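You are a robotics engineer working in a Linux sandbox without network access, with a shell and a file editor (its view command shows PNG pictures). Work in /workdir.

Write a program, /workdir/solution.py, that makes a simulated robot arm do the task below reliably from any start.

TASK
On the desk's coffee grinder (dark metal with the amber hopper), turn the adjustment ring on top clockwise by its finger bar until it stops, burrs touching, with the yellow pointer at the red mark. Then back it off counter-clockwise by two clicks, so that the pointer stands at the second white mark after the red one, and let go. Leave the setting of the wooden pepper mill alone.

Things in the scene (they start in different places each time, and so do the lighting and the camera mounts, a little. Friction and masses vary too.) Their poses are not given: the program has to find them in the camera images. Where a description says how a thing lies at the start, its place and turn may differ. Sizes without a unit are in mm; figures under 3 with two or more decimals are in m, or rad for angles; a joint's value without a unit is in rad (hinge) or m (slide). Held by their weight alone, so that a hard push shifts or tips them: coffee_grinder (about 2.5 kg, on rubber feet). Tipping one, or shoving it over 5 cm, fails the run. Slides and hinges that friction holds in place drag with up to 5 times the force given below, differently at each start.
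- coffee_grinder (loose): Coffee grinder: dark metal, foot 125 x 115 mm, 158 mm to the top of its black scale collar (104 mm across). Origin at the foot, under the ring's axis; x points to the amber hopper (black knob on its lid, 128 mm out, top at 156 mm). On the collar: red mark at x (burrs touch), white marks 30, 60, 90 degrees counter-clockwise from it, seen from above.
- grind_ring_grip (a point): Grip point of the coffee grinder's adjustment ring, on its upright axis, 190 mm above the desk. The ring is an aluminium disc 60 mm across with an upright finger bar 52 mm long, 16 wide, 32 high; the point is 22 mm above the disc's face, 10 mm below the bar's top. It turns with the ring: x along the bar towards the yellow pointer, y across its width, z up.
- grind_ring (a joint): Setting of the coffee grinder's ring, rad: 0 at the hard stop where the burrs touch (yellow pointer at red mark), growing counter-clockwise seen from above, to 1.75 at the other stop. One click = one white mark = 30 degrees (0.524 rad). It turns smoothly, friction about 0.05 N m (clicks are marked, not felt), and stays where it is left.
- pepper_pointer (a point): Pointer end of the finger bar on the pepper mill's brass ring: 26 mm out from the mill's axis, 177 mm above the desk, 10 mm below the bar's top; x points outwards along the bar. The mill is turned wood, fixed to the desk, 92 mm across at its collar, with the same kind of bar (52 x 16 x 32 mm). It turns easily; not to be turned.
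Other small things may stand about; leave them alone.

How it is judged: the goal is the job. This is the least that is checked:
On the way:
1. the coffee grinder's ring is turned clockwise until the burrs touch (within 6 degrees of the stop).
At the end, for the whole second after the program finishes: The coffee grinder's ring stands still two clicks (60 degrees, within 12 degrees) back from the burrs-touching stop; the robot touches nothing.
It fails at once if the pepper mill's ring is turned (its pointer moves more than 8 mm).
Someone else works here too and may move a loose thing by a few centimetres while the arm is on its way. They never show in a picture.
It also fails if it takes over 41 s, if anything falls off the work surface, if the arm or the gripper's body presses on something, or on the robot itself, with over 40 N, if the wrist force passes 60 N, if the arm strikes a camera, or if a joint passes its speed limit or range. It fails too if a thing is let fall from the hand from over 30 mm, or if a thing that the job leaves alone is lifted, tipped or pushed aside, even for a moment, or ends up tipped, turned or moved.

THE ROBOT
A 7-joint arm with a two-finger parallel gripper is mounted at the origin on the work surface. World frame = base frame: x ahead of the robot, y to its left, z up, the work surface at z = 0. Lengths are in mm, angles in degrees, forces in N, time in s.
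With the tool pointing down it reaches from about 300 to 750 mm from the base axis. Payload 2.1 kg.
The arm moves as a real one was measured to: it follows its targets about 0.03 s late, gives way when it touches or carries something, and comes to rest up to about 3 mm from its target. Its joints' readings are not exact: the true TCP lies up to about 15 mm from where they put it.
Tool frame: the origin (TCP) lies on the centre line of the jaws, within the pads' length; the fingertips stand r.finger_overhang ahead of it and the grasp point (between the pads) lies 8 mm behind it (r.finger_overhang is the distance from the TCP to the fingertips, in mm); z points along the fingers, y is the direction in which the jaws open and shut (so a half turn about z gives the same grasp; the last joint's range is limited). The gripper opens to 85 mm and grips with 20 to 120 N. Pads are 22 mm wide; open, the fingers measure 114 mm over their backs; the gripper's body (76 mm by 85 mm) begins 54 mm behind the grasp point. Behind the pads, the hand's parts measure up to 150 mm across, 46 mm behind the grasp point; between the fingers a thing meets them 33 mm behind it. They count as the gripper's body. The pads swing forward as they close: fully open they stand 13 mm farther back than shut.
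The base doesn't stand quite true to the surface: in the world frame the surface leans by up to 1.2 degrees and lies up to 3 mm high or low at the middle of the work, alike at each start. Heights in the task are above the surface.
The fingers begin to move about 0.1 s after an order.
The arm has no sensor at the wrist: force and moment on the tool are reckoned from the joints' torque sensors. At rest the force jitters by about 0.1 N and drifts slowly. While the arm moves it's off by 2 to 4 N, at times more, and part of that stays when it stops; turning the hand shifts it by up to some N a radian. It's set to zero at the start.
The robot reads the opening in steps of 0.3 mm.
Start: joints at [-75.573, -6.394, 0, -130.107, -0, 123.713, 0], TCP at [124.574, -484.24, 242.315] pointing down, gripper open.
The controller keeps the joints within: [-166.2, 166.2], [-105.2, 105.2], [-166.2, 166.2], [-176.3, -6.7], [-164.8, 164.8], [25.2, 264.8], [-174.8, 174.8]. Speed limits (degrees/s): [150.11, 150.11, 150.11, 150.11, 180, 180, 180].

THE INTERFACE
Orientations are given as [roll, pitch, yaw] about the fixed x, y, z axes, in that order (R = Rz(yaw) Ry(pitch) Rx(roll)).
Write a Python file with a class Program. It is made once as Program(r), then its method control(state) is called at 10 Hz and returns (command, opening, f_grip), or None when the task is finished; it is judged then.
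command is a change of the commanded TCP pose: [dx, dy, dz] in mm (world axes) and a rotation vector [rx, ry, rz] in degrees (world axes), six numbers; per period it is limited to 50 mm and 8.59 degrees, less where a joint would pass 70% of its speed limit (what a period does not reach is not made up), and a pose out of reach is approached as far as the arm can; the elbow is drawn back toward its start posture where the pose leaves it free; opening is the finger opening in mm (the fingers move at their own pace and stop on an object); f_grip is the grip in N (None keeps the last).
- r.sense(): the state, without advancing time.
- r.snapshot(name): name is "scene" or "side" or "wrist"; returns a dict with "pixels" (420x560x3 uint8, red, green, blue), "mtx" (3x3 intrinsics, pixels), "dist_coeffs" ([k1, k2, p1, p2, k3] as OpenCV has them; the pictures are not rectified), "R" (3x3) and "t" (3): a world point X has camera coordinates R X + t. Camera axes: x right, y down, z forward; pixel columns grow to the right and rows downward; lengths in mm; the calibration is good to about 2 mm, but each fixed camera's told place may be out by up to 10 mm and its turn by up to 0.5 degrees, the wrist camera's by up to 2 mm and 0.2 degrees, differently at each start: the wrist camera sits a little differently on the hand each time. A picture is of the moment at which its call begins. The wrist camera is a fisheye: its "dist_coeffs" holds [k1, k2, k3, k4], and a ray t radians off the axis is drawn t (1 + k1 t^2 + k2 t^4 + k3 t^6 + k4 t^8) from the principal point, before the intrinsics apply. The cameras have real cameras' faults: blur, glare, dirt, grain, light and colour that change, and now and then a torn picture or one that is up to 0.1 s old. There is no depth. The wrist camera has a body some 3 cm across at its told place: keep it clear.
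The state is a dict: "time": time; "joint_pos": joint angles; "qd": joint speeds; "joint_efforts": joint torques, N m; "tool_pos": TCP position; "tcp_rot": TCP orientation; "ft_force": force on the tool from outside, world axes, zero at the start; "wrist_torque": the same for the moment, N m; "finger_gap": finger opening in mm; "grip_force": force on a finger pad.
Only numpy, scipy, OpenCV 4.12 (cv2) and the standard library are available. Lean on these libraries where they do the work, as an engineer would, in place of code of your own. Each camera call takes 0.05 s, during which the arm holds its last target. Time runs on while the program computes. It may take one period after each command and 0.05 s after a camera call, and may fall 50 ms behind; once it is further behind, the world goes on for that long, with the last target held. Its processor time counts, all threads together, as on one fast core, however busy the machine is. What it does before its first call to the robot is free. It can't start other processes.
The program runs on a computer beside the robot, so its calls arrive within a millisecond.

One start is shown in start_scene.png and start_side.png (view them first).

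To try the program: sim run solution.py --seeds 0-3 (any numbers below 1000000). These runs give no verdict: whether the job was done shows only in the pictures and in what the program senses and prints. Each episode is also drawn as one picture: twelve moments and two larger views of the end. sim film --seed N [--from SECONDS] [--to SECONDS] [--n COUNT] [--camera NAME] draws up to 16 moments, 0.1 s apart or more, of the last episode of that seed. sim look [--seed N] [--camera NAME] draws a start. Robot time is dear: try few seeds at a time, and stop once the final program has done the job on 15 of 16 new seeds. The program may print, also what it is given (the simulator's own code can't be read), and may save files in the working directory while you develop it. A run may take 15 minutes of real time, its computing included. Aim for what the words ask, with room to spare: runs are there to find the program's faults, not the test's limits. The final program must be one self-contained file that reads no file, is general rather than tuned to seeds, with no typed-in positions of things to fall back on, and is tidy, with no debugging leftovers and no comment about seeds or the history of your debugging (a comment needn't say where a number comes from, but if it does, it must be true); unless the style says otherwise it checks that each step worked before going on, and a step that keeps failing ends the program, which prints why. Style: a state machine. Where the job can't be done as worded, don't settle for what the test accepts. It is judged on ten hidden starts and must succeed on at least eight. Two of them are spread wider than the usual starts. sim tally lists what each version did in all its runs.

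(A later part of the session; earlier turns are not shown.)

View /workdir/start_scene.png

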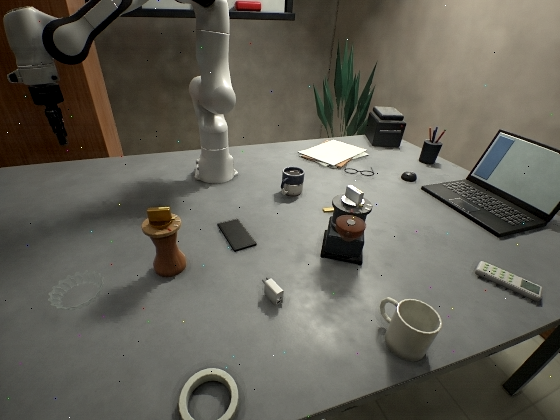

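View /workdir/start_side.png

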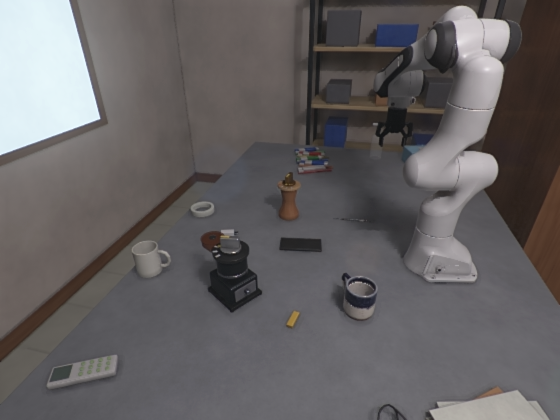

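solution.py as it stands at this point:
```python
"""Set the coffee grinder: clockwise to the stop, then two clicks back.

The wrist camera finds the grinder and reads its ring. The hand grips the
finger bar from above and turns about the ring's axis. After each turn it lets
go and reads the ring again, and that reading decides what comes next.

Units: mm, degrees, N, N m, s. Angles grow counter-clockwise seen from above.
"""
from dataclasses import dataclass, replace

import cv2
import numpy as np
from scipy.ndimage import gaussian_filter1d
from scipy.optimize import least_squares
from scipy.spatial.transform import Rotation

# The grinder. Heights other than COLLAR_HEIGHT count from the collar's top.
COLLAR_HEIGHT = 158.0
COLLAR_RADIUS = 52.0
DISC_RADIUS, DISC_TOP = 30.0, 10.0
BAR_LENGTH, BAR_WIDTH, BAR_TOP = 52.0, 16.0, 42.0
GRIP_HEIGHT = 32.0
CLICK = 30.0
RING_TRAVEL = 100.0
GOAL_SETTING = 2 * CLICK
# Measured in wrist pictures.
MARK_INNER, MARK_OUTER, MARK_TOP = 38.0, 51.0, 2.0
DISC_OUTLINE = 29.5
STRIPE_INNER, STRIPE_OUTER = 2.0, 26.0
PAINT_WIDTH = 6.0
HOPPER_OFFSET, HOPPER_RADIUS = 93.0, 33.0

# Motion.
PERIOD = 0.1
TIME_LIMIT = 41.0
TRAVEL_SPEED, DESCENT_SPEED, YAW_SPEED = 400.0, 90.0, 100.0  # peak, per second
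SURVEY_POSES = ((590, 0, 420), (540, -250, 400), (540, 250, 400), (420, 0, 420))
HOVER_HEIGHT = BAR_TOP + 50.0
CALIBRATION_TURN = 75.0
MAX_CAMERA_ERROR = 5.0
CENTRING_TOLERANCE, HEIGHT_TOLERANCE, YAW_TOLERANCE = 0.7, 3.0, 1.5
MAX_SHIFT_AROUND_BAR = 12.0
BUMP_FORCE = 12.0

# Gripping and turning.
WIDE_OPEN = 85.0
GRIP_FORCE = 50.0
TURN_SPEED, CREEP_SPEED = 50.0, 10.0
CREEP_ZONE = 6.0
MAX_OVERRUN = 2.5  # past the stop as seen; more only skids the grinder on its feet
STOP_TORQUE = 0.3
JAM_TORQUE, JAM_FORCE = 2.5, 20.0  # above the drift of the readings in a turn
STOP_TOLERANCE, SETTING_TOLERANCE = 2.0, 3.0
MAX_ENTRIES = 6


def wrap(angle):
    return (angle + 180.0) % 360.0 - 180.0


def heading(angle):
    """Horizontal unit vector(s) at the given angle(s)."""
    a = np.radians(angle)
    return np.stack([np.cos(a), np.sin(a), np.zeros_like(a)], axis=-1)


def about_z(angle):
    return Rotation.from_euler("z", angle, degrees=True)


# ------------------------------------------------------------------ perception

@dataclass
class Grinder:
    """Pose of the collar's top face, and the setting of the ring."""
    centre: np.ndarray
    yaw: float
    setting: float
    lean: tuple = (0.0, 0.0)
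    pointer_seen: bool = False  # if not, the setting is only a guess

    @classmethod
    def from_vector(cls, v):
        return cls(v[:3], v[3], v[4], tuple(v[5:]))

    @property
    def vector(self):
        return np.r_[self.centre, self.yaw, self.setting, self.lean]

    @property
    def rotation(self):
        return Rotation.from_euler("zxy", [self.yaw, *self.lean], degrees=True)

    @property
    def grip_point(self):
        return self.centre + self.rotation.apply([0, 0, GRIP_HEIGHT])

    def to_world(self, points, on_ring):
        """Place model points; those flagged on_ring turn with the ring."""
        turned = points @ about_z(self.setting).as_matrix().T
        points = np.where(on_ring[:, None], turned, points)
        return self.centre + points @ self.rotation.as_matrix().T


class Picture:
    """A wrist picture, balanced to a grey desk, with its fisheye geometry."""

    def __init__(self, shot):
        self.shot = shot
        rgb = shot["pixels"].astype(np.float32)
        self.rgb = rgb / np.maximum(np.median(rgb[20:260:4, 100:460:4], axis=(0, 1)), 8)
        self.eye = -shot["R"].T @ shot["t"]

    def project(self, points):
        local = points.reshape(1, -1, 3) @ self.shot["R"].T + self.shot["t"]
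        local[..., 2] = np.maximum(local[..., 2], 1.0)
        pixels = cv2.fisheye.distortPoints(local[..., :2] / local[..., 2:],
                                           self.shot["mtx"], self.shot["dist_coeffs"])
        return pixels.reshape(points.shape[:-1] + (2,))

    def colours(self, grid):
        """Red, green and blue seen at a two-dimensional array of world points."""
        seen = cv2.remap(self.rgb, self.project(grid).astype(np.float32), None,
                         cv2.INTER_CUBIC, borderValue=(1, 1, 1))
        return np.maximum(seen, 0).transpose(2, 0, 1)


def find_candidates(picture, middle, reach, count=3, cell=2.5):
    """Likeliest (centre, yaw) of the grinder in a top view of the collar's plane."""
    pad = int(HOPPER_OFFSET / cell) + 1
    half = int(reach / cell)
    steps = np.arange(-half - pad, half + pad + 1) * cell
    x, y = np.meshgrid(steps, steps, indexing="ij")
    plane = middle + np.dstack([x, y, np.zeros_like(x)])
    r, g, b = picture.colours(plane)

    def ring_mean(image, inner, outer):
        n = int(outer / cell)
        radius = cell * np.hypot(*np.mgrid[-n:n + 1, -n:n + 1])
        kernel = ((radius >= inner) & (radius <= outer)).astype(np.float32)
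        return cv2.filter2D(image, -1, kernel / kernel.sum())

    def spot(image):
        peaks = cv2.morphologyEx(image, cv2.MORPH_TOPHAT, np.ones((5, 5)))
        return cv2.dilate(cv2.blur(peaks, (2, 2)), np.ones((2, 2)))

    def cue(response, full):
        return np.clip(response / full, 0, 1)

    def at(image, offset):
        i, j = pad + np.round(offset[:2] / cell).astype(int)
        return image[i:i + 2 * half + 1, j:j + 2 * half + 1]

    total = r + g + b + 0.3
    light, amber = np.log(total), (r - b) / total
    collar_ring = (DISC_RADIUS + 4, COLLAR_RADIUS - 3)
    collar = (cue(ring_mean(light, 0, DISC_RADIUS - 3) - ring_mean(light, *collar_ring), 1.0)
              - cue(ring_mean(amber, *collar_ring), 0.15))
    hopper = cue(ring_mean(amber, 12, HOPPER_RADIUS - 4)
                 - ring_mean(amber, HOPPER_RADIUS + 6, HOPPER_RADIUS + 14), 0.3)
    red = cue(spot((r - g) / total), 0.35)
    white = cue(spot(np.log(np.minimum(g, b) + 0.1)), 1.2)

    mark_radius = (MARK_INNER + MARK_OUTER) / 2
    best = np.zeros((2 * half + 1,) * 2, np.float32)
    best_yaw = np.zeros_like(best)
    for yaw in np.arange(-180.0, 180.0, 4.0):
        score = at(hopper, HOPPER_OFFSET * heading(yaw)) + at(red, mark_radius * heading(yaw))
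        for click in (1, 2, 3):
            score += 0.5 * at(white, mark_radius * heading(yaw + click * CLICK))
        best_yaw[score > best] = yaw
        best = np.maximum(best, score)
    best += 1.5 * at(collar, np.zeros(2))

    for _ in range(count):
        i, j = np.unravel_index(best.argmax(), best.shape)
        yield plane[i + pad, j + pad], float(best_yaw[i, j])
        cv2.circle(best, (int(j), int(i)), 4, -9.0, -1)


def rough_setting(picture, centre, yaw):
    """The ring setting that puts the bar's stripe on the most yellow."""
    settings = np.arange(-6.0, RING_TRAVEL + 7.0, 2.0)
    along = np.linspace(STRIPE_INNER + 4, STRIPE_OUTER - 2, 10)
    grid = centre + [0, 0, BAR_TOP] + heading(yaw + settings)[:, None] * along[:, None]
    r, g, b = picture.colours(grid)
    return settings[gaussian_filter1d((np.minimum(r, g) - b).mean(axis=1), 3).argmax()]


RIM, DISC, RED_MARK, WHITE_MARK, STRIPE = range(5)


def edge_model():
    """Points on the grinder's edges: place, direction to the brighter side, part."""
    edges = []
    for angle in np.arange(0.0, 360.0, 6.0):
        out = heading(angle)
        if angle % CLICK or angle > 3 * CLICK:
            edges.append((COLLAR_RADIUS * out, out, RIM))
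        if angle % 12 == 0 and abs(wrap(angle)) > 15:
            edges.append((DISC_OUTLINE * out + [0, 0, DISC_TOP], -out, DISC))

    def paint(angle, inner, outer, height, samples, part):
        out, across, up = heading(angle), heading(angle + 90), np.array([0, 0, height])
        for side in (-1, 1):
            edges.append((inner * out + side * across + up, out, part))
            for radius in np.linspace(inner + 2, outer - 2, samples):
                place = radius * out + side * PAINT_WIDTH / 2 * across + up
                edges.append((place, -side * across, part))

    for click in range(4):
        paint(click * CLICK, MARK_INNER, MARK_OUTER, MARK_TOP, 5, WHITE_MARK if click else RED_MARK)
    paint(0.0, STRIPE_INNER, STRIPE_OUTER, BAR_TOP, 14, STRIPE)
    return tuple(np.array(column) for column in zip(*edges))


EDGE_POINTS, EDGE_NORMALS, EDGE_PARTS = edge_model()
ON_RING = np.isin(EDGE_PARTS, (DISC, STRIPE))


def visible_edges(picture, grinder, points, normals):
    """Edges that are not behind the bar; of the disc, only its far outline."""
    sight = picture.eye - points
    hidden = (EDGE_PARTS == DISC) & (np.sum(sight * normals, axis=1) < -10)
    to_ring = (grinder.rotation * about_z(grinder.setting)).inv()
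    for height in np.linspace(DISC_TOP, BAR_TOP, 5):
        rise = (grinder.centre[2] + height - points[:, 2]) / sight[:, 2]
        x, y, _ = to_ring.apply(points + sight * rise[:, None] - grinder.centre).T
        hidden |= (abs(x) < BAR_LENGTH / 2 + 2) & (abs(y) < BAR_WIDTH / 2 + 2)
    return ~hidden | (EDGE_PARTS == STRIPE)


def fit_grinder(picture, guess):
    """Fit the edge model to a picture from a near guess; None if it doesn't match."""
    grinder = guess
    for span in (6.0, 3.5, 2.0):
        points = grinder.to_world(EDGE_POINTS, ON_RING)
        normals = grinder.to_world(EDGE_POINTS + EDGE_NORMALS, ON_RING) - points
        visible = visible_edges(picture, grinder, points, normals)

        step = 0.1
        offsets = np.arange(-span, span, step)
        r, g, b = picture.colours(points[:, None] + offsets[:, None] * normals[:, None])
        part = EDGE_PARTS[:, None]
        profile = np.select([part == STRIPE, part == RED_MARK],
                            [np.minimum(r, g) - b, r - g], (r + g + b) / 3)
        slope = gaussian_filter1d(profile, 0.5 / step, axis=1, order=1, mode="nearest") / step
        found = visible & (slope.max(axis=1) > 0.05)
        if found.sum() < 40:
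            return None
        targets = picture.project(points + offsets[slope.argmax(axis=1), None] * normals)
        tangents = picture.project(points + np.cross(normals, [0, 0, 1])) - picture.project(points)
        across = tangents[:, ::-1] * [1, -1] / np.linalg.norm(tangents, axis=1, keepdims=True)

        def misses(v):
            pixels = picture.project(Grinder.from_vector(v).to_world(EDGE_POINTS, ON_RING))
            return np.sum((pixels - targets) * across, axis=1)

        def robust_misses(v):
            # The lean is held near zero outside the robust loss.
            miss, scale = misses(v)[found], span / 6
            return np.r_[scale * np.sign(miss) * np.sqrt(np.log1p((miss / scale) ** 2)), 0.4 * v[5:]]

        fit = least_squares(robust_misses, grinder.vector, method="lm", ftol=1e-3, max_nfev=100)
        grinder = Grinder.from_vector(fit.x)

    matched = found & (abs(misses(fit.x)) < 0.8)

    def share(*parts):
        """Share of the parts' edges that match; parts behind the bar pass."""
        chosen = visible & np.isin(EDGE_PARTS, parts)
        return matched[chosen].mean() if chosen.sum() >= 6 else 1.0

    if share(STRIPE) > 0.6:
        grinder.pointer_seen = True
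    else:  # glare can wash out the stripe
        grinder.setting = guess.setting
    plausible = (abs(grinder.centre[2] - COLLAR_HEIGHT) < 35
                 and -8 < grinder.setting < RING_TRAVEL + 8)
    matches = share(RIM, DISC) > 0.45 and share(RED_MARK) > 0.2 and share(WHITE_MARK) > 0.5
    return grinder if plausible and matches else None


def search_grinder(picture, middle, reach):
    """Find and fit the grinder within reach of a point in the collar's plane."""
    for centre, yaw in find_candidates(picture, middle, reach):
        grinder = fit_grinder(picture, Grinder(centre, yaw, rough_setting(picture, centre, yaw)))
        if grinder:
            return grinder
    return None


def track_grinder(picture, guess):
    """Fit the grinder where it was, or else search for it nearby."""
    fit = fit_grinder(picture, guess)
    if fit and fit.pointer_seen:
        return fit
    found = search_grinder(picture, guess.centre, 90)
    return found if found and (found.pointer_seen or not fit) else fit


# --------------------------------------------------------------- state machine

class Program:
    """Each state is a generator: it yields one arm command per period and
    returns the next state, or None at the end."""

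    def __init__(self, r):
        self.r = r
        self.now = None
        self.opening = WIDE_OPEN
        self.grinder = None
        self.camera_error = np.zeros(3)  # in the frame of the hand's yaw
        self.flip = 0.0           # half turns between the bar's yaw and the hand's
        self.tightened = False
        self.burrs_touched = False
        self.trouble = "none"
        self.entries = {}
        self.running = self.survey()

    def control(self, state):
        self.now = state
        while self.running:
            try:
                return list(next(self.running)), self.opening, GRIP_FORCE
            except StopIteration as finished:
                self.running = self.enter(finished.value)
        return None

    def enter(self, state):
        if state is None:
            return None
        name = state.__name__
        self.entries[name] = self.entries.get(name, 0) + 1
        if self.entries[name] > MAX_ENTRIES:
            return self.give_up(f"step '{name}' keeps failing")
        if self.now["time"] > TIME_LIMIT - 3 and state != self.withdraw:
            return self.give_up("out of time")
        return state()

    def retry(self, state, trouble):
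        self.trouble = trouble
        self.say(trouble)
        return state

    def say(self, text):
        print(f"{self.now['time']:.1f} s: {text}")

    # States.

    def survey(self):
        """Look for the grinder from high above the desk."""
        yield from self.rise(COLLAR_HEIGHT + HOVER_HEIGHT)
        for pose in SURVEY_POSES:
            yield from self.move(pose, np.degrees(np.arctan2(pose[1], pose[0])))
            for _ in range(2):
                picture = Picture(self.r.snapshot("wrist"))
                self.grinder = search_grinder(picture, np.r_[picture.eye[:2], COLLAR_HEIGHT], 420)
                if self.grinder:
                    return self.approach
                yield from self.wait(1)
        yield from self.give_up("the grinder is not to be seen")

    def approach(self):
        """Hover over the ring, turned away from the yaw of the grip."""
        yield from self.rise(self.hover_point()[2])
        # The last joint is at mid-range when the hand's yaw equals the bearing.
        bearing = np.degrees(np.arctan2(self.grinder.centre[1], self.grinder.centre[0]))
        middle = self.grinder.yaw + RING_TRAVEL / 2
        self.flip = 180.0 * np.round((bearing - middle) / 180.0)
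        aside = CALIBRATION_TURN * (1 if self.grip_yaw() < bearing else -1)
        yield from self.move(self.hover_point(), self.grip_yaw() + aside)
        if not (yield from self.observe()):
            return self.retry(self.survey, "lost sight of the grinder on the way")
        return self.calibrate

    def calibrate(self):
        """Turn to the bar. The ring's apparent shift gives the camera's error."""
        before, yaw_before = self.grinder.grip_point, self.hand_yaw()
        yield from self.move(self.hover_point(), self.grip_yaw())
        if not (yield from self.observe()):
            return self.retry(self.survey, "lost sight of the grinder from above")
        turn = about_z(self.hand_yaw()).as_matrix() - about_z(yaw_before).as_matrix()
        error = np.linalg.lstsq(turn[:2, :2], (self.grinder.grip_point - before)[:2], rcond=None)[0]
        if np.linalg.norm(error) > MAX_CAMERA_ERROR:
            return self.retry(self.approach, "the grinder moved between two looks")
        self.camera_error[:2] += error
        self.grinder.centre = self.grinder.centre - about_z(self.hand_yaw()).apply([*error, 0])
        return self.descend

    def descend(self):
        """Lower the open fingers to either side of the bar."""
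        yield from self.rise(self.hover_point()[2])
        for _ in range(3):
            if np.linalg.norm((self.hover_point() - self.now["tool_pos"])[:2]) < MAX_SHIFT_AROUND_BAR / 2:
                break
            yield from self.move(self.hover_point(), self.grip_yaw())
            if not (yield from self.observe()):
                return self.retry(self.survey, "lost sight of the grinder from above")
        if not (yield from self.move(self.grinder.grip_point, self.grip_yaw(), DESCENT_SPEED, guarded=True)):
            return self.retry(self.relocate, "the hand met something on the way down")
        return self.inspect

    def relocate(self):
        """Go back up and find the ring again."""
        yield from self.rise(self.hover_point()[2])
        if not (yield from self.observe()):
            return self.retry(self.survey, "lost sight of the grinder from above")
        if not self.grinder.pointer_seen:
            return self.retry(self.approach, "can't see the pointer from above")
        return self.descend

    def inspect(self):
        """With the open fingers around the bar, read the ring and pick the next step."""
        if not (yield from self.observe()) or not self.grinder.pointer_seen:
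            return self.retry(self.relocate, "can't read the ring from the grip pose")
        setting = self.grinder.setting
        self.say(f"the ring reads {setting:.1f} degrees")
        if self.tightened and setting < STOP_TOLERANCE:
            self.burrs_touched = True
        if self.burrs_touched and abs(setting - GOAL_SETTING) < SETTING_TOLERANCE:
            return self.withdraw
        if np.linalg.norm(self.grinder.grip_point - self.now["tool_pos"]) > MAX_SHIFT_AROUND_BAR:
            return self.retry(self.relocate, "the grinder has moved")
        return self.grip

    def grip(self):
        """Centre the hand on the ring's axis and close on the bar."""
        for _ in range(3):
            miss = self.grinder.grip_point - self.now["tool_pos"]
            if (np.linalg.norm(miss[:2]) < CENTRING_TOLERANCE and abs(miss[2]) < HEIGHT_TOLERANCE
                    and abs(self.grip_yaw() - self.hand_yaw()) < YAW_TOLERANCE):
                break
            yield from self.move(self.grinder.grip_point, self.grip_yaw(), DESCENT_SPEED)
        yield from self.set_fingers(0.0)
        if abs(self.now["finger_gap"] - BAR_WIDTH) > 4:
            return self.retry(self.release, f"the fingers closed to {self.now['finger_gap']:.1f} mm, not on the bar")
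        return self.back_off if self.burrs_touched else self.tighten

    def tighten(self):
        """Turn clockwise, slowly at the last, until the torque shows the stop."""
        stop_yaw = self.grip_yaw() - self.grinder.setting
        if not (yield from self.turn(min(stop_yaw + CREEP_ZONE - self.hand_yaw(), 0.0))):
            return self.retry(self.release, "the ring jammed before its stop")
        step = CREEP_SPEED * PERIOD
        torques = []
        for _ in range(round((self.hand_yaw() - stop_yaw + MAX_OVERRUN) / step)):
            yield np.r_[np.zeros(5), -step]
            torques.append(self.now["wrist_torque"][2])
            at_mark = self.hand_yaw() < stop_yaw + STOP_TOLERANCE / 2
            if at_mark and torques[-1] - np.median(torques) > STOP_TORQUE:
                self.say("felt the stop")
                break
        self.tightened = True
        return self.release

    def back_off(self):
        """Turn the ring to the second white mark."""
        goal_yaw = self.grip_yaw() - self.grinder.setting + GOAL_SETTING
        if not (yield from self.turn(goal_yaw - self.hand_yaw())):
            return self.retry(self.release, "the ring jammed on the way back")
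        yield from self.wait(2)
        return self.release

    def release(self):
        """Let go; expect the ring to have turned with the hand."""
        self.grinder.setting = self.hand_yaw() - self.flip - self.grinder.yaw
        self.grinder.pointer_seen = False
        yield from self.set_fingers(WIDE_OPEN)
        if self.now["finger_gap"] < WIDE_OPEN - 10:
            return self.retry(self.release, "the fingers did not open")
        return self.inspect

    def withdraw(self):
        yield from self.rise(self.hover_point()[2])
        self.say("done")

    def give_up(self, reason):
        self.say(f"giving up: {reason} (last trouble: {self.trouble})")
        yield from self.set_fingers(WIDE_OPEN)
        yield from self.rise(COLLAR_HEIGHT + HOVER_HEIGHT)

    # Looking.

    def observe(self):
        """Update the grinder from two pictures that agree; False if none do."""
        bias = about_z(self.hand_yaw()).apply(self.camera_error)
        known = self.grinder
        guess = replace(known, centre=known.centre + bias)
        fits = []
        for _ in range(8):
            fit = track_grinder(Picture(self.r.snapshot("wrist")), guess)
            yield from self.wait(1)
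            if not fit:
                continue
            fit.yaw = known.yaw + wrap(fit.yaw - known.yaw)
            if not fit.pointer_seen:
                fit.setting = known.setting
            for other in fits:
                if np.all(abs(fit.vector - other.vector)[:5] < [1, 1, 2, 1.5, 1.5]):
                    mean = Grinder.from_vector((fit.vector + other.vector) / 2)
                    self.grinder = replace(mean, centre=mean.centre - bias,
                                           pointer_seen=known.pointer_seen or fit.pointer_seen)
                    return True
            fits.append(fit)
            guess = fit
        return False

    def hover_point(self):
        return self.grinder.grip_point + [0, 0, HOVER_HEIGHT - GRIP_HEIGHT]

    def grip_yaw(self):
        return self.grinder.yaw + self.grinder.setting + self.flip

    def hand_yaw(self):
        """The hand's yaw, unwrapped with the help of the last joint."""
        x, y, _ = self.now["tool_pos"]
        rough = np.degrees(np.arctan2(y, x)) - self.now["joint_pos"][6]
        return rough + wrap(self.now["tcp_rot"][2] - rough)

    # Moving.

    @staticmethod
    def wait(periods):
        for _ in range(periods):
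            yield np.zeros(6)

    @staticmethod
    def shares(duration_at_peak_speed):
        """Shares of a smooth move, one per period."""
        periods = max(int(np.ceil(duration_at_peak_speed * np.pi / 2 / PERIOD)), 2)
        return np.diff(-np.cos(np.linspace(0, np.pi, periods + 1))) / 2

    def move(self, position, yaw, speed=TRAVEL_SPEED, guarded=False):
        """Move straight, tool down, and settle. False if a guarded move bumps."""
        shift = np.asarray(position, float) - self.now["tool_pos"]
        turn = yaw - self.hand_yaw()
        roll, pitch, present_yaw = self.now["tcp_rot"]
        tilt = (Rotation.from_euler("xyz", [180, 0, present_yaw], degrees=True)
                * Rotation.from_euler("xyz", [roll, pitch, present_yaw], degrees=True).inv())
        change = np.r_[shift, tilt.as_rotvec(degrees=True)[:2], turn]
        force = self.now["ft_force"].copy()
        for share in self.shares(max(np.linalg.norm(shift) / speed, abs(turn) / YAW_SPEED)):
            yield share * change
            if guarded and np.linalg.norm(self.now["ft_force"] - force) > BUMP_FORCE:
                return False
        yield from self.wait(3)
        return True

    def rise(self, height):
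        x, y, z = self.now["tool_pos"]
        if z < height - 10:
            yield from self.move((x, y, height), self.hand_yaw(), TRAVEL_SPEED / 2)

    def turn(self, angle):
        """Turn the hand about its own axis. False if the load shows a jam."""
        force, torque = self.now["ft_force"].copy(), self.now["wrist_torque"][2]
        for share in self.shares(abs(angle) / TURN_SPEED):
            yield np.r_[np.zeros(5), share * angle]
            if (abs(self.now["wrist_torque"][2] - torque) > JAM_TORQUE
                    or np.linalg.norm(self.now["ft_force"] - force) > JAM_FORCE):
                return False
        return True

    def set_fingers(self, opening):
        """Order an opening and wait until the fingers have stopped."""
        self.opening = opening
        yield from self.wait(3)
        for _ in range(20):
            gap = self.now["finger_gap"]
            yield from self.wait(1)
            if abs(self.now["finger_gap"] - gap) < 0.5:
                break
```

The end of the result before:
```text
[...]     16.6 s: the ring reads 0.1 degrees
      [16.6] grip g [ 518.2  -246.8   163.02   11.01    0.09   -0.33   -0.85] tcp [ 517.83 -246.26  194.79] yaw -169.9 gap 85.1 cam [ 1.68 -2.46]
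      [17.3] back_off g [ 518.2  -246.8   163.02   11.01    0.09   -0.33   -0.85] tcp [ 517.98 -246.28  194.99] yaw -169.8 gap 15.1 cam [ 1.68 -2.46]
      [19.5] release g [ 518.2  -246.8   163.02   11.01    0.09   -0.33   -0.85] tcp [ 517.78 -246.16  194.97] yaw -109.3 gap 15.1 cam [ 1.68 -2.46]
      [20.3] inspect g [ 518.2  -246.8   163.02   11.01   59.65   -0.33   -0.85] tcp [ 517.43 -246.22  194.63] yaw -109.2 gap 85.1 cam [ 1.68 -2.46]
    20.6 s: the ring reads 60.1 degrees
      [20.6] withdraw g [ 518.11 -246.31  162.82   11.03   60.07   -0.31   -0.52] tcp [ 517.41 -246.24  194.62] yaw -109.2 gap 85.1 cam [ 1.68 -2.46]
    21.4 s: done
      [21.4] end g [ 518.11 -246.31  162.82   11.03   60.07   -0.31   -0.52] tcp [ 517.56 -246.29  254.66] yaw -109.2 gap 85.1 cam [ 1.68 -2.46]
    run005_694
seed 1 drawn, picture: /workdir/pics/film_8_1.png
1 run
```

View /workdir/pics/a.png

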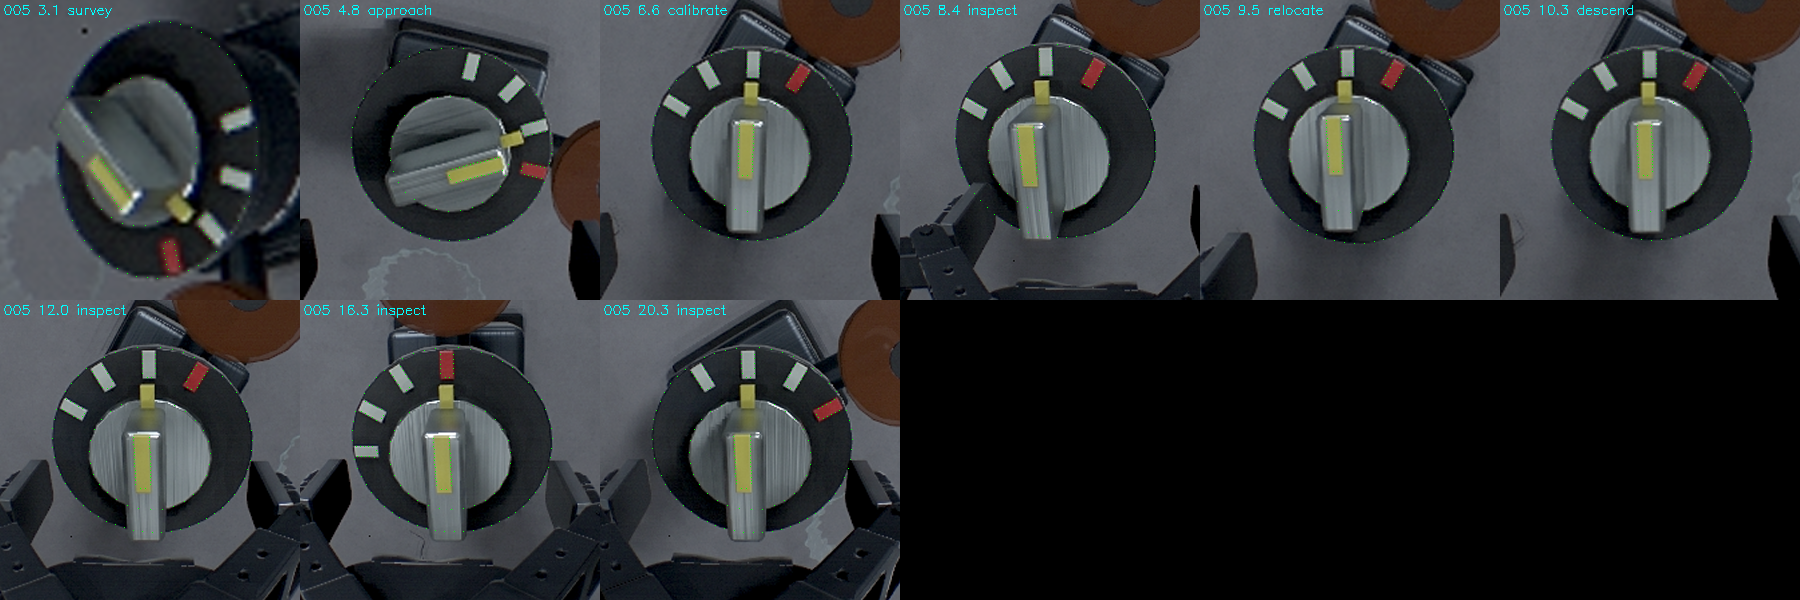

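```bash
cd /workdir; python3 - <<'E'
s=open('solution.py').read()
def rep(a,b):
    global s
    assert s.count(a)==1,a
    s=s.replace(a,b)
rep("""    def withdraw(self):
        yield from self.rise(self.hover_point()[2])
""",'''    def withdraw(self):
        """Lift the open hand clear of the bar."""
        yield from self.rise(self.hover_point()[2])
        if self.now["tool_pos"][2] - self.r.finger_overhang < self.grinder.centre[2] + BAR_TOP + 10:
            return self.retry(self.withdraw, "the hand is not clear of the bar")
''')
rep('''        self.say("done")
''','''        self.say("done")
        return None
''')
rep("""    def give_up(self, reason):
""",'''    def give_up(self, reason):
        """Say why, let go and end above the grinder."""
''')
open('solution.py','w').write(s)
E
sed -n '/^class Program/,$p' solution.py; python3 -m pyflakes solution.py 2>&1 | head -3; sim run solution.py --seeds 100-107
```

```text
class Program:
    """Each state is a generator: it yields one arm command per period and
    returns the next state, or None at the end."""

    def __init__(self, r):
        self.r = r
        self.now = None
        self.opening = WIDE_OPEN
        self.grinder = None
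        self.camera_error = np.zeros(3)  # in the frame of the hand's yaw
        self.flip = 0.0           # half turns between the bar's yaw and the hand's
        self.tightened = False
        self.burrs_touched = False
        self.trouble = "none"
        self.entries = {}
        self.running = self.survey()

    def control(self, state):
        self.now = state
        while self.running:
            try:
                return list(next(self.running)), self.opening, GRIP_FORCE
            except StopIteration as finished:
                self.running = self.enter(finished.value)
        return None

    def enter(self, state):
        if state is None:
            return None
        name = state.__name__
        self.entries[name] = self.entries.get(name, 0) + 1
        if self.entries[name] > MAX_ENTRIES:
            return self.give_up(f"step '{name}' keeps failing")
        if self.now["time"] > TIME_LIMIT - 3 and state != self.withdraw:
            return self.give_up("out of time")
        return state()

    def retry(self, state, trouble):
        self.trouble = trouble
        self.say(trouble)
        return state

    def say(self, text):
        print(f"{self.now['time']:.1f} s: {text}")

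    # States.

    def survey(self):
        """Look for the grinder from high above the desk."""
        yield from self.rise(COLLAR_HEIGHT + HOVER_HEIGHT)
        for pose in SURVEY_POSES:
            yield from self.move(pose, np.degrees(np.arctan2(pose[1], pose[0])))
            for _ in range(2):
                picture = Picture(self.r.snapshot("wrist"))
                self.grinder = search_grinder(picture, np.r_[picture.eye[:2], COLLAR_HEIGHT], 420)
                if self.grinder:
                    return self.approach
                yield from self.wait(1)
        yield from self.give_up("the grinder is not to be seen")

    def approach(self):
        """Hover over the ring, turned away from the yaw of the grip."""
        yield from self.rise(self.hover_point()[2])
        # The last joint is at mid-range when the hand's yaw equals the bearing.
        bearing = np.degrees(np.arctan2(self.grinder.centre[1], self.grinder.centre[0]))
        middle = self.grinder.yaw + RING_TRAVEL / 2
        self.flip = 180.0 * np.round((bearing - middle) / 180.0)
        aside = CALIBRATION_TURN * (1 if self.grip_yaw() < bearing else -1)
        yield from self.move(self.hover_point(), self.grip_yaw() + aside)
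        if not (yield from self.observe()):
            return self.retry(self.survey, "lost sight of the grinder on the way")
        return self.calibrate

    def calibrate(self):
        """Turn to the bar. The ring's apparent shift gives the camera's error."""
        before, yaw_before = self.grinder.grip_point, self.hand_yaw()
        yield from self.move(self.hover_point(), self.grip_yaw())
        if not (yield from self.observe()):
            return self.retry(self.survey, "lost sight of the grinder from above")
        turn = about_z(self.hand_yaw()).as_matrix() - about_z(yaw_before).as_matrix()
        error = np.linalg.lstsq(turn[:2, :2], (self.grinder.grip_point - before)[:2], rcond=None)[0]
        if np.linalg.norm(error) > MAX_CAMERA_ERROR:
            return self.retry(self.approach, "the grinder moved between two looks")
        self.camera_error[:2] += error
        self.grinder.centre = self.grinder.centre - about_z(self.hand_yaw()).apply([*error, 0])
        return self.descend

    def descend(self):
        """Lower the open fingers to either side of the bar."""
        yield from self.rise(self.hover_point()[2])
        for _ in range(3):
            if np.linalg.norm((self.hover_point() - self.now["tool_pos"])[:2]) < MAX_SHIFT_AROUND_BAR / 2:
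                break
            yield from self.move(self.hover_point(), self.grip_yaw())
            if not (yield from self.observe()):
                return self.retry(self.survey, "lost sight of the grinder from above")
        if not (yield from self.move(self.grinder.grip_point, self.grip_yaw(), DESCENT_SPEED, guarded=True)):
            return self.retry(self.relocate, "the hand met something on the way down")
        return self.inspect

    def relocate(self):
        """Go back up and find the ring again."""
        yield from self.rise(self.hover_point()[2])
        if not (yield from self.observe()):
            return self.retry(self.survey, "lost sight of the grinder from above")
        if not self.grinder.pointer_seen:
            return self.retry(self.approach, "can't see the pointer from above")
        return self.descend

    def inspect(self):
        """With the open fingers around the bar, read the ring and pick the next step."""
        if not (yield from self.observe()) or not self.grinder.pointer_seen:
            return self.retry(self.relocate, "can't read the ring from the grip pose")
        setting = self.grinder.setting
        self.say(f"the ring reads {setting:.1f} degrees")
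        if self.tightened and setting < STOP_TOLERANCE:
            self.burrs_touched = True
        if self.burrs_touched and abs(setting - GOAL_SETTING) < SETTING_TOLERANCE:
            return self.withdraw
        if np.linalg.norm(self.grinder.grip_point - self.now["tool_pos"]) > MAX_SHIFT_AROUND_BAR:
            return self.retry(self.relocate, "the grinder has moved")
        return self.grip

    def grip(self):
        """Centre the hand on the ring's axis and close on the bar."""
        for _ in range(3):
            miss = self.grinder.grip_point - self.now["tool_pos"]
            if (np.linalg.norm(miss[:2]) < CENTRING_TOLERANCE and abs(miss[2]) < HEIGHT_TOLERANCE
                    and abs(self.grip_yaw() - self.hand_yaw()) < YAW_TOLERANCE):
                break
            yield from self.move(self.grinder.grip_point, self.grip_yaw(), DESCENT_SPEED)
        yield from self.set_fingers(0.0)
        if abs(self.now["finger_gap"] - BAR_WIDTH) > 4:
            return self.retry(self.release, f"the fingers closed to {self.now['finger_gap']:.1f} mm, not on the bar")
        return self.back_off if self.burrs_touched else self.tighten

    def tighten(self):
        """Turn clockwise, slowly at the last, until the torque shows the stop."""
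        stop_yaw = self.grip_yaw() - self.grinder.setting
        if not (yield from self.turn(min(stop_yaw + CREEP_ZONE - self.hand_yaw(), 0.0))):
            return self.retry(self.release, "the ring jammed before its stop")
        step = CREEP_SPEED * PERIOD
        torques = []
        for _ in range(round((self.hand_yaw() - stop_yaw + MAX_OVERRUN) / step)):
            yield np.r_[np.zeros(5), -step]
            torques.append(self.now["wrist_torque"][2])
            at_mark = self.hand_yaw() < stop_yaw + STOP_TOLERANCE / 2
            if at_mark and torques[-1] - np.median(torques) > STOP_TORQUE:
                self.say("felt the stop")
                break
        self.tightened = True
        return self.release

    def back_off(self):
        """Turn the ring to the second white mark."""
        goal_yaw = self.grip_yaw() - self.grinder.setting + GOAL_SETTING
        if not (yield from self.turn(goal_yaw - self.hand_yaw())):
            return self.retry(self.release, "the ring jammed on the way back")
        yield from self.wait(2)
        return self.release

    def release(self):
        """Let go; expect the ring to have turned with the hand."""
        self.grinder.setting = self.hand_yaw() - self.flip - self.grinder.yaw
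        self.grinder.pointer_seen = False
        yield from self.set_fingers(WIDE_OPEN)
        if self.now["finger_gap"] < WIDE_OPEN - 10:
            return self.retry(self.release, "the fingers did not open")
        return self.inspect

    def withdraw(self):
        """Lift the open hand clear of the bar."""
        yield from self.rise(self.hover_point()[2])
        if self.now["tool_pos"][2] - self.r.finger_overhang < self.grinder.centre[2] + BAR_TOP + 10:
            return self.retry(self.withdraw, "the hand is not clear of the bar")
        self.say("done")
        return None

    def give_up(self, reason):
        """Say why, let go and end above the grinder."""
        self.say(f"giving up: {reason} (last trouble: {self.trouble})")
        yield from self.set_fingers(WIDE_OPEN)
        yield from self.rise(COLLAR_HEIGHT + HOVER_HEIGHT)

    # Looking.

    def observe(self):
        """Update the grinder from two pictures that agree; False if none do."""
        bias = about_z(self.hand_yaw()).apply(self.camera_error)
        known = self.grinder
        guess = replace(known, centre=known.centre + bias)
        fits = []
        for _ in range(8):
            fit = track_grinder(Picture(self.r.snapshot("wrist")), guess)
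            yield from self.wait(1)
            if not fit:
                continue
            fit.yaw = known.yaw + wrap(fit.yaw - known.yaw)
            if not fit.pointer_seen:
                fit.setting = known.setting
            for other in fits:
                if np.all(abs(fit.vector - other.vector)[:5] < [1, 1, 2, 1.5, 1.5]):
                    mean = Grinder.from_vector((fit.vector + other.vector) / 2)
                    self.grinder = replace(mean, centre=mean.centre - bias,
                                           pointer_seen=known.pointer_seen or fit.pointer_seen)
                    return True
            fits.append(fit)
            guess = fit
        return False

    def hover_point(self):
        return self.grinder.grip_point + [0, 0, HOVER_HEIGHT - GRIP_HEIGHT]

    def grip_yaw(self):
        return self.grinder.yaw + self.grinder.setting + self.flip

    def hand_yaw(self):
        """The hand's yaw, unwrapped with the help of the last joint."""
        x, y, _ = self.now["tool_pos"]
        rough = np.degrees(np.arctan2(y, x)) - self.now["joint_pos"][6]
        return rough + wrap(self.now["tcp_rot"][2] - rough)

    # Moving.

    @staticmethod
    def wait(periods):
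        for _ in range(periods):
            yield np.zeros(6)

    @staticmethod
    def shares(duration_at_peak_speed):
        """Shares of a smooth move, one per period."""
        periods = max(int(np.ceil(duration_at_peak_speed * np.pi / 2 / PERIOD)), 2)
        return np.diff(-np.cos(np.linspace(0, np.pi, periods + 1))) / 2

    def move(self, position, yaw, speed=TRAVEL_SPEED, guarded=False):
        """Move straight, tool down, and settle. False if a guarded move bumps."""
        shift = np.asarray(position, float) - self.now["tool_pos"]
        turn = yaw - self.hand_yaw()
        roll, pitch, present_yaw = self.now["tcp_rot"]
        tilt = (Rotation.from_euler("xyz", [180, 0, present_yaw], degrees=True)
                * Rotation.from_euler("xyz", [roll, pitch, present_yaw], degrees=True).inv())
        change = np.r_[shift, tilt.as_rotvec(degrees=True)[:2], turn]
        force = self.now["ft_force"].copy()
        for share in self.shares(max(np.linalg.norm(shift) / speed, abs(turn) / YAW_SPEED)):
            yield share * change
            if guarded and np.linalg.norm(self.now["ft_force"] - force) > BUMP_FORCE:
                return False
        yield from self.wait(3)
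        return True

    def rise(self, height):
        x, y, z = self.now["tool_pos"]
        if z < height - 10:
            yield from self.move((x, y, height), self.hand_yaw(), TRAVEL_SPEED / 2)

    def turn(self, angle):
        """Turn the hand about its own axis. False if the load shows a jam."""
        force, torque = self.now["ft_force"].copy(), self.now["wrist_torque"][2]
        for share in self.shares(abs(angle) / TURN_SPEED):
            yield np.r_[np.zeros(5), share * angle]
            if (abs(self.now["wrist_torque"][2] - torque) > JAM_TORQUE
                    or np.linalg.norm(self.now["ft_force"] - force) > JAM_FORCE):
                return False
        return True

    def set_fingers(self, opening):
        """Order an opening and wait until the fingers have stopped."""
        self.opening = opening
        yield from self.wait(3)
        for _ in range(20):
            gap = self.now["finger_gap"]
            yield from self.wait(1)
            if abs(self.now["finger_gap"] - gap) < 0.5:
                break
seed 100: ran (18.23 s, 0.08 s of it while the program computed)
  peaks (forces smoothed over 0.04 s; joint_speed as a share of its limit): {'wrist_N': 2.83, 'joint_speed': 0.47}
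  printed:
    8.4 s: the ring reads 38.6 degrees
    11.0 s: felt the stop
    12.1 s: the ring reads -0.7 degrees
    16.1 s: the ring reads 60.2 degrees
    16.9 s: done
seed 101: ran (18.35 s)
  peaks (forces smoothed over 0.04 s; joint_speed as a share of its limit): {'wrist_N': 3.07, 'joint_speed': 0.54}
  printed:
    8.1 s: the ring reads 40.8 degrees
    11.2 s: felt the stop
    12.2 s: the ring reads -0.1 degrees
    16.2 s: the ring reads 60.3 degrees
    17.1 s: done
seed 102: ran (19.45 s)
  peaks (forces smoothed over 0.04 s; joint_speed as a share of its limit): {'wrist_N': 3.7, 'joint_speed': 0.44}
  printed:
    8.6 s: the ring reads 41.6 degrees
    12.2 s: felt the stop
    13.3 s: the ring reads -0.4 degrees
    17.4 s: the ring reads 60.1 degrees
    18.1 s: done
seed 103: ran (19.92 s, 0.07 s of it while the program computed)
  peaks (forces smoothed over 0.04 s; joint_speed as a share of its limit): {'wrist_N': 3.21, 'joint_speed': 0.47}
  printed:
    8.8 s: the ring reads 52.2 degrees
    12.3 s: felt the stop
    13.4 s: the ring reads -0.1 degrees
    17.8 s: the ring reads 59.2 degrees
    18.6 s: done
seed 104: ran (19.95 s)
  peaks (forces smoothed over 0.04 s; joint_speed as a share of its limit): {'wrist_N': 3.5, 'joint_speed': 0.48}
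  printed:
    8.4 s: the ring reads 72.9 degrees
    13.8 s: the ring reads -0.1 degrees
    17.9 s: the ring reads 60.1 degrees
    18.6 s: done
seed 105: ran (20.25 s, 0.05 s of it while the program computed)
  peaks (forces smoothed over 0.04 s; joint_speed as a share of its limit): {'wrist_N': 3.73, 'joint_speed': 0.49}
  printed:
    8.8 s: the ring reads 43.8 degrees
    12.7 s: felt the stop
    13.8 s: the ring reads -0.1 degrees
    18.1 s: the ring reads 59.8 degrees
    18.9 s: done
seed 106: ran (18.42 s, 0.07 s of it while the program computed)
  peaks (forces smoothed over 0.04 s; joint_speed as a share of its limit): {'wrist_N': 3.54, 'joint_speed': 0.46}
  printed:
    8.7 s: the ring reads 31.5 degrees
    11.2 s: felt the stop
    12.3 s: the ring reads -0.2 degrees
    16.3 s: the ring reads 59.4 degrees
    17.1 s: done
seed 107: ran (19.52 s, 0.07 s of it while the program computed)
  peaks (forces smoothed over 0.04 s; joint_speed as a share of its limit): {'wrist_N': 3.37, 'joint_speed': 0.47}
  printed:
    8.1 s: the ring reads 73.0 degrees
    12.3 s: felt the stop
    13.4 s: the ring reads -0.2 degrees
    17.4 s: the ring reads 60.3 degrees
    18.2 s: done
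seed 100 drawn, picture: /workdir/pics/film_16_100.png
seed 101 drawn, picture: /workdir/pics/film_16_101.png
seed 102 drawn, picture: /workdir/pics/film_16_102.png
seed 103 drawn, picture: /workdir/pics/film_16_103.png
seed 104 drawn, picture: /workdir/pics/film_16_104.png
seed 105 drawn, picture: /workdir/pics/film_16_105.png
seed 106 drawn, picture: /workdir/pics/film_16_106.png
seed 107 drawn, picture: /workdir/pics/film_16_107.png
8 run
```

```bash
cd /workdir; sim run solution.py --seeds 108-115 | grep -v drawn; sim tally; python3 - <<'E'
import cv2,glob,numpy as np
T=[]
for s in range(100,116):
    im=cv2.imread(glob.glob('/workdir/pics/film_*_%d.png'%s)[0]); c=cv2.resize(im[845:975,230:360],(300,300),interpolation=cv2.INTER_CUBIC)
    cv2.putText(c,str(s),(4,18),0,.6,(0,255,255),2)
    T.append(np.hstack([c,np.vstack([cv2.resize(im[30:200,40:280],(212,150)),cv2.resize(im[480:650,940:1180],(212,150))])]))
cv2.imwrite('/workdir/pics/a.png',np.vstack([np.hstack(T[i:i+4]) for i in range(0,16,4)]))
E
```

View /workdir/pics/a.png

```text
seed 108: ran (19.55 s)
  peaks (forces smoothed over 0.04 s; joint_speed as a share of its limit): {'wrist_N': 4.01, 'joint_speed': 0.48}
  printed:
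    8.7 s: the ring reads 62.7 degrees
    11.9 s: felt the stop
    13.1 s: the ring reads -0.3 degrees
    17.4 s: the ring reads 59.5 degrees
    18.2 s: done
seed 109: ran (22.82 s, 0.07 s of it while the program computed)
  peaks (forces smoothed over 0.04 s; joint_speed as a share of its limit): {'wrist_N': 4.49, 'joint_speed': 0.47}
  printed:
    8.3 s: the ring reads 83.2 degrees
    12.8 s: felt the stop
    13.9 s: the ring reads -0.3 degrees
    17.9 s: can't read the ring from the grip pose
    20.7 s: the ring reads 60.0 degrees
    21.5 s: done
seed 110: ran (19.31 s, 0.06 s of it while the program computed)
  peaks (forces smoothed over 0.04 s; joint_speed as a share of its limit): {'wrist_N': 4.04, 'joint_speed': 0.47}
  printed:
    8.2 s: the ring reads 52.9 degrees
    11.7 s: felt the stop
    12.8 s: the ring reads -0.1 degrees
    17.2 s: the ring reads 59.9 degrees
    18.0 s: done
seed 111: ran (19.05 s)
  peaks (forces smoothed over 0.04 s; joint_speed as a share of its limit): {'wrist_N': 2.76, 'joint_speed': 0.56}
  printed:
    8.2 s: the ring reads 39.4 degrees
    11.8 s: felt the stop
    12.9 s: the ring reads -0.4 degrees
    16.9 s: the ring reads 60.1 degrees
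    17.8 s: done
seed 112: ran (20.72 s, 0.07 s of it while the program computed)
  peaks (forces smoothed over 0.04 s; joint_speed as a share of its limit): {'wrist_N': 3.87, 'joint_speed': 0.47}
  printed:
    8.5 s: the ring reads 67.6 degrees
    13.0 s: felt the stop
    14.1 s: the ring reads -0.5 degrees
    18.6 s: the ring reads 60.3 degrees
    19.4 s: done
seed 113: ran (19.42 s, 0.07 s of it while the program computed)
  peaks (forces smoothed over 0.04 s; joint_speed as a share of its limit): {'wrist_N': 4.67, 'joint_speed': 0.47}
  printed:
    8.3 s: the ring reads 67.3 degrees
    11.8 s: felt the stop
    12.9 s: the ring reads -0.1 degrees
    17.3 s: the ring reads 59.5 degrees
    18.1 s: done
seed 114: ran (18.84 s, 0.09 s of it while the program computed)
  peaks (forces smoothed over 0.04 s; joint_speed as a share of its limit): {'wrist_N': 3.13, 'joint_speed': 0.47}
  printed:
    8.7 s: the ring reads 34.3 degrees
    11.6 s: felt the stop
    12.7 s: the ring reads -0.1 degrees
    16.7 s: the ring reads 59.9 degrees
    17.5 s: done
seed 115: ran (19.05 s, 0.1 s of it while the program computed)
  peaks (forces smoothed over 0.04 s; joint_speed as a share of its limit): {'wrist_N': 3.97, 'joint_speed': 0.47}
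  printed:
    8.9 s: the ring reads 52.1 degrees
    11.8 s: felt the stop
    12.9 s: the ring reads -0.1 degrees
    16.9 s: the ring reads 60.1 degrees
    17.8 s: done
8 run
version 1, dev/probe0.py: 1 runs, on seeds 1; peak wrist force 0 N, highest fall 0 mm, largest shift of a thing to be left alone 0 mm
version 2, dev/probe1.py: 1 runs, on seeds 1; peak wrist force 5 N, highest fall 0 mm, largest shift of a thing to be left alone 0 mm
version 3, dev/logged.py: 1 runs, on seeds 1; peak wrist force 3 N, highest fall 0 mm, largest shift of a thing to be left alone 0 mm
version 4, dev/logged.py: 4 runs, on seeds 2-5; peak wrist force 4 N, highest fall 0 mm, largest shift of a thing to be left alone 0 mm
version 5, dev/forced.py: 1 runs, on seeds 1; peak wrist force 6 N, highest fall 0 mm, largest shift of a thing to be left alone 0 mm
version 6, solution.py as it stands: 16 runs, on seeds 100-115; peak wrist force 5 N, highest fall 0 mm, largest shift of a thing to be left alone 0 mm
```

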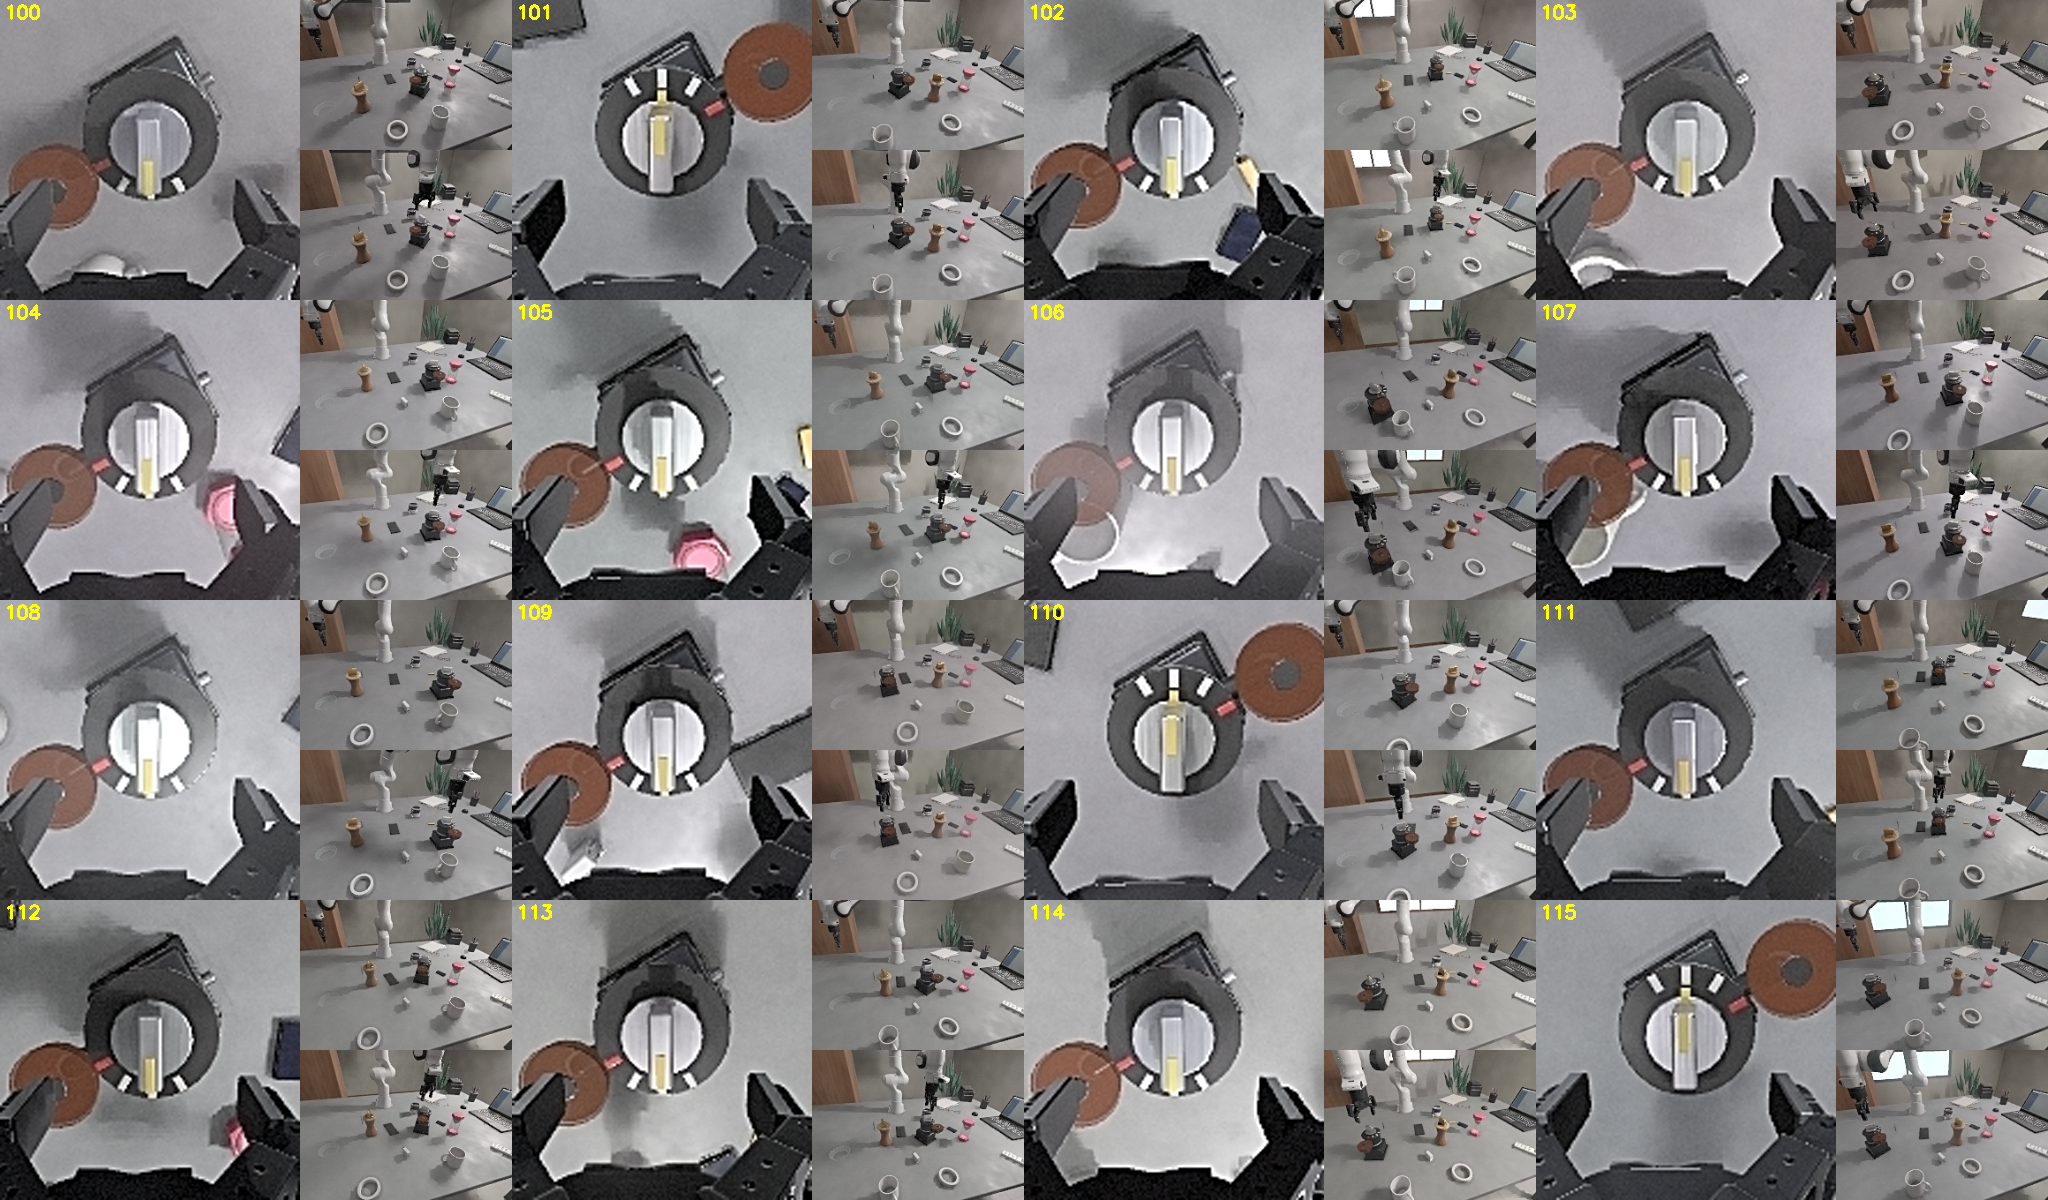

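```bash
cd /workdir; f=$(sim film --seed 109 --from 17.4 --to 18.9 --n 2 --camera wrist | grep -o '/workdir/pics/[^ ]*png'); cp $f pics/b.png; grep -niE 'seed|debug|pickle|open\(' solution.py
```

View /workdir/pics/b.png

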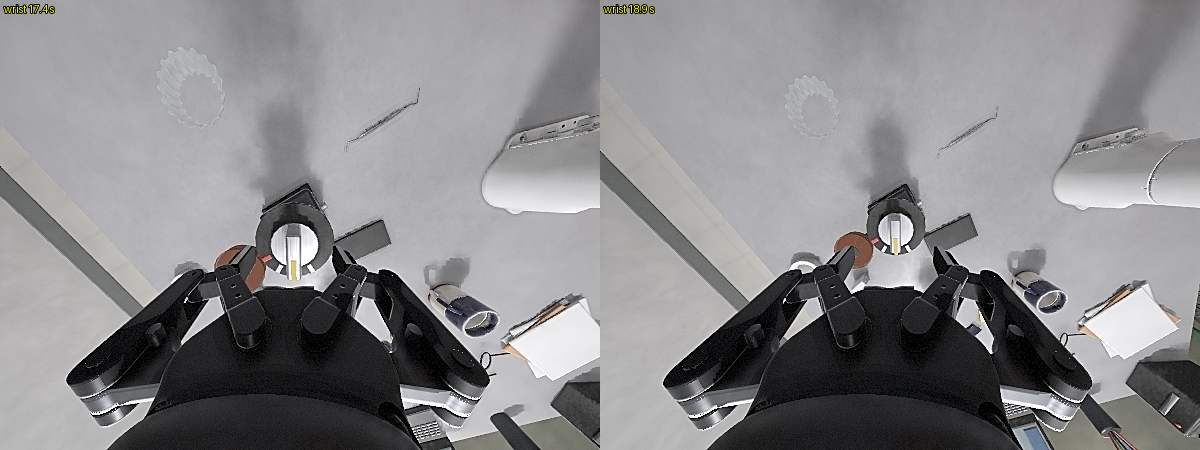

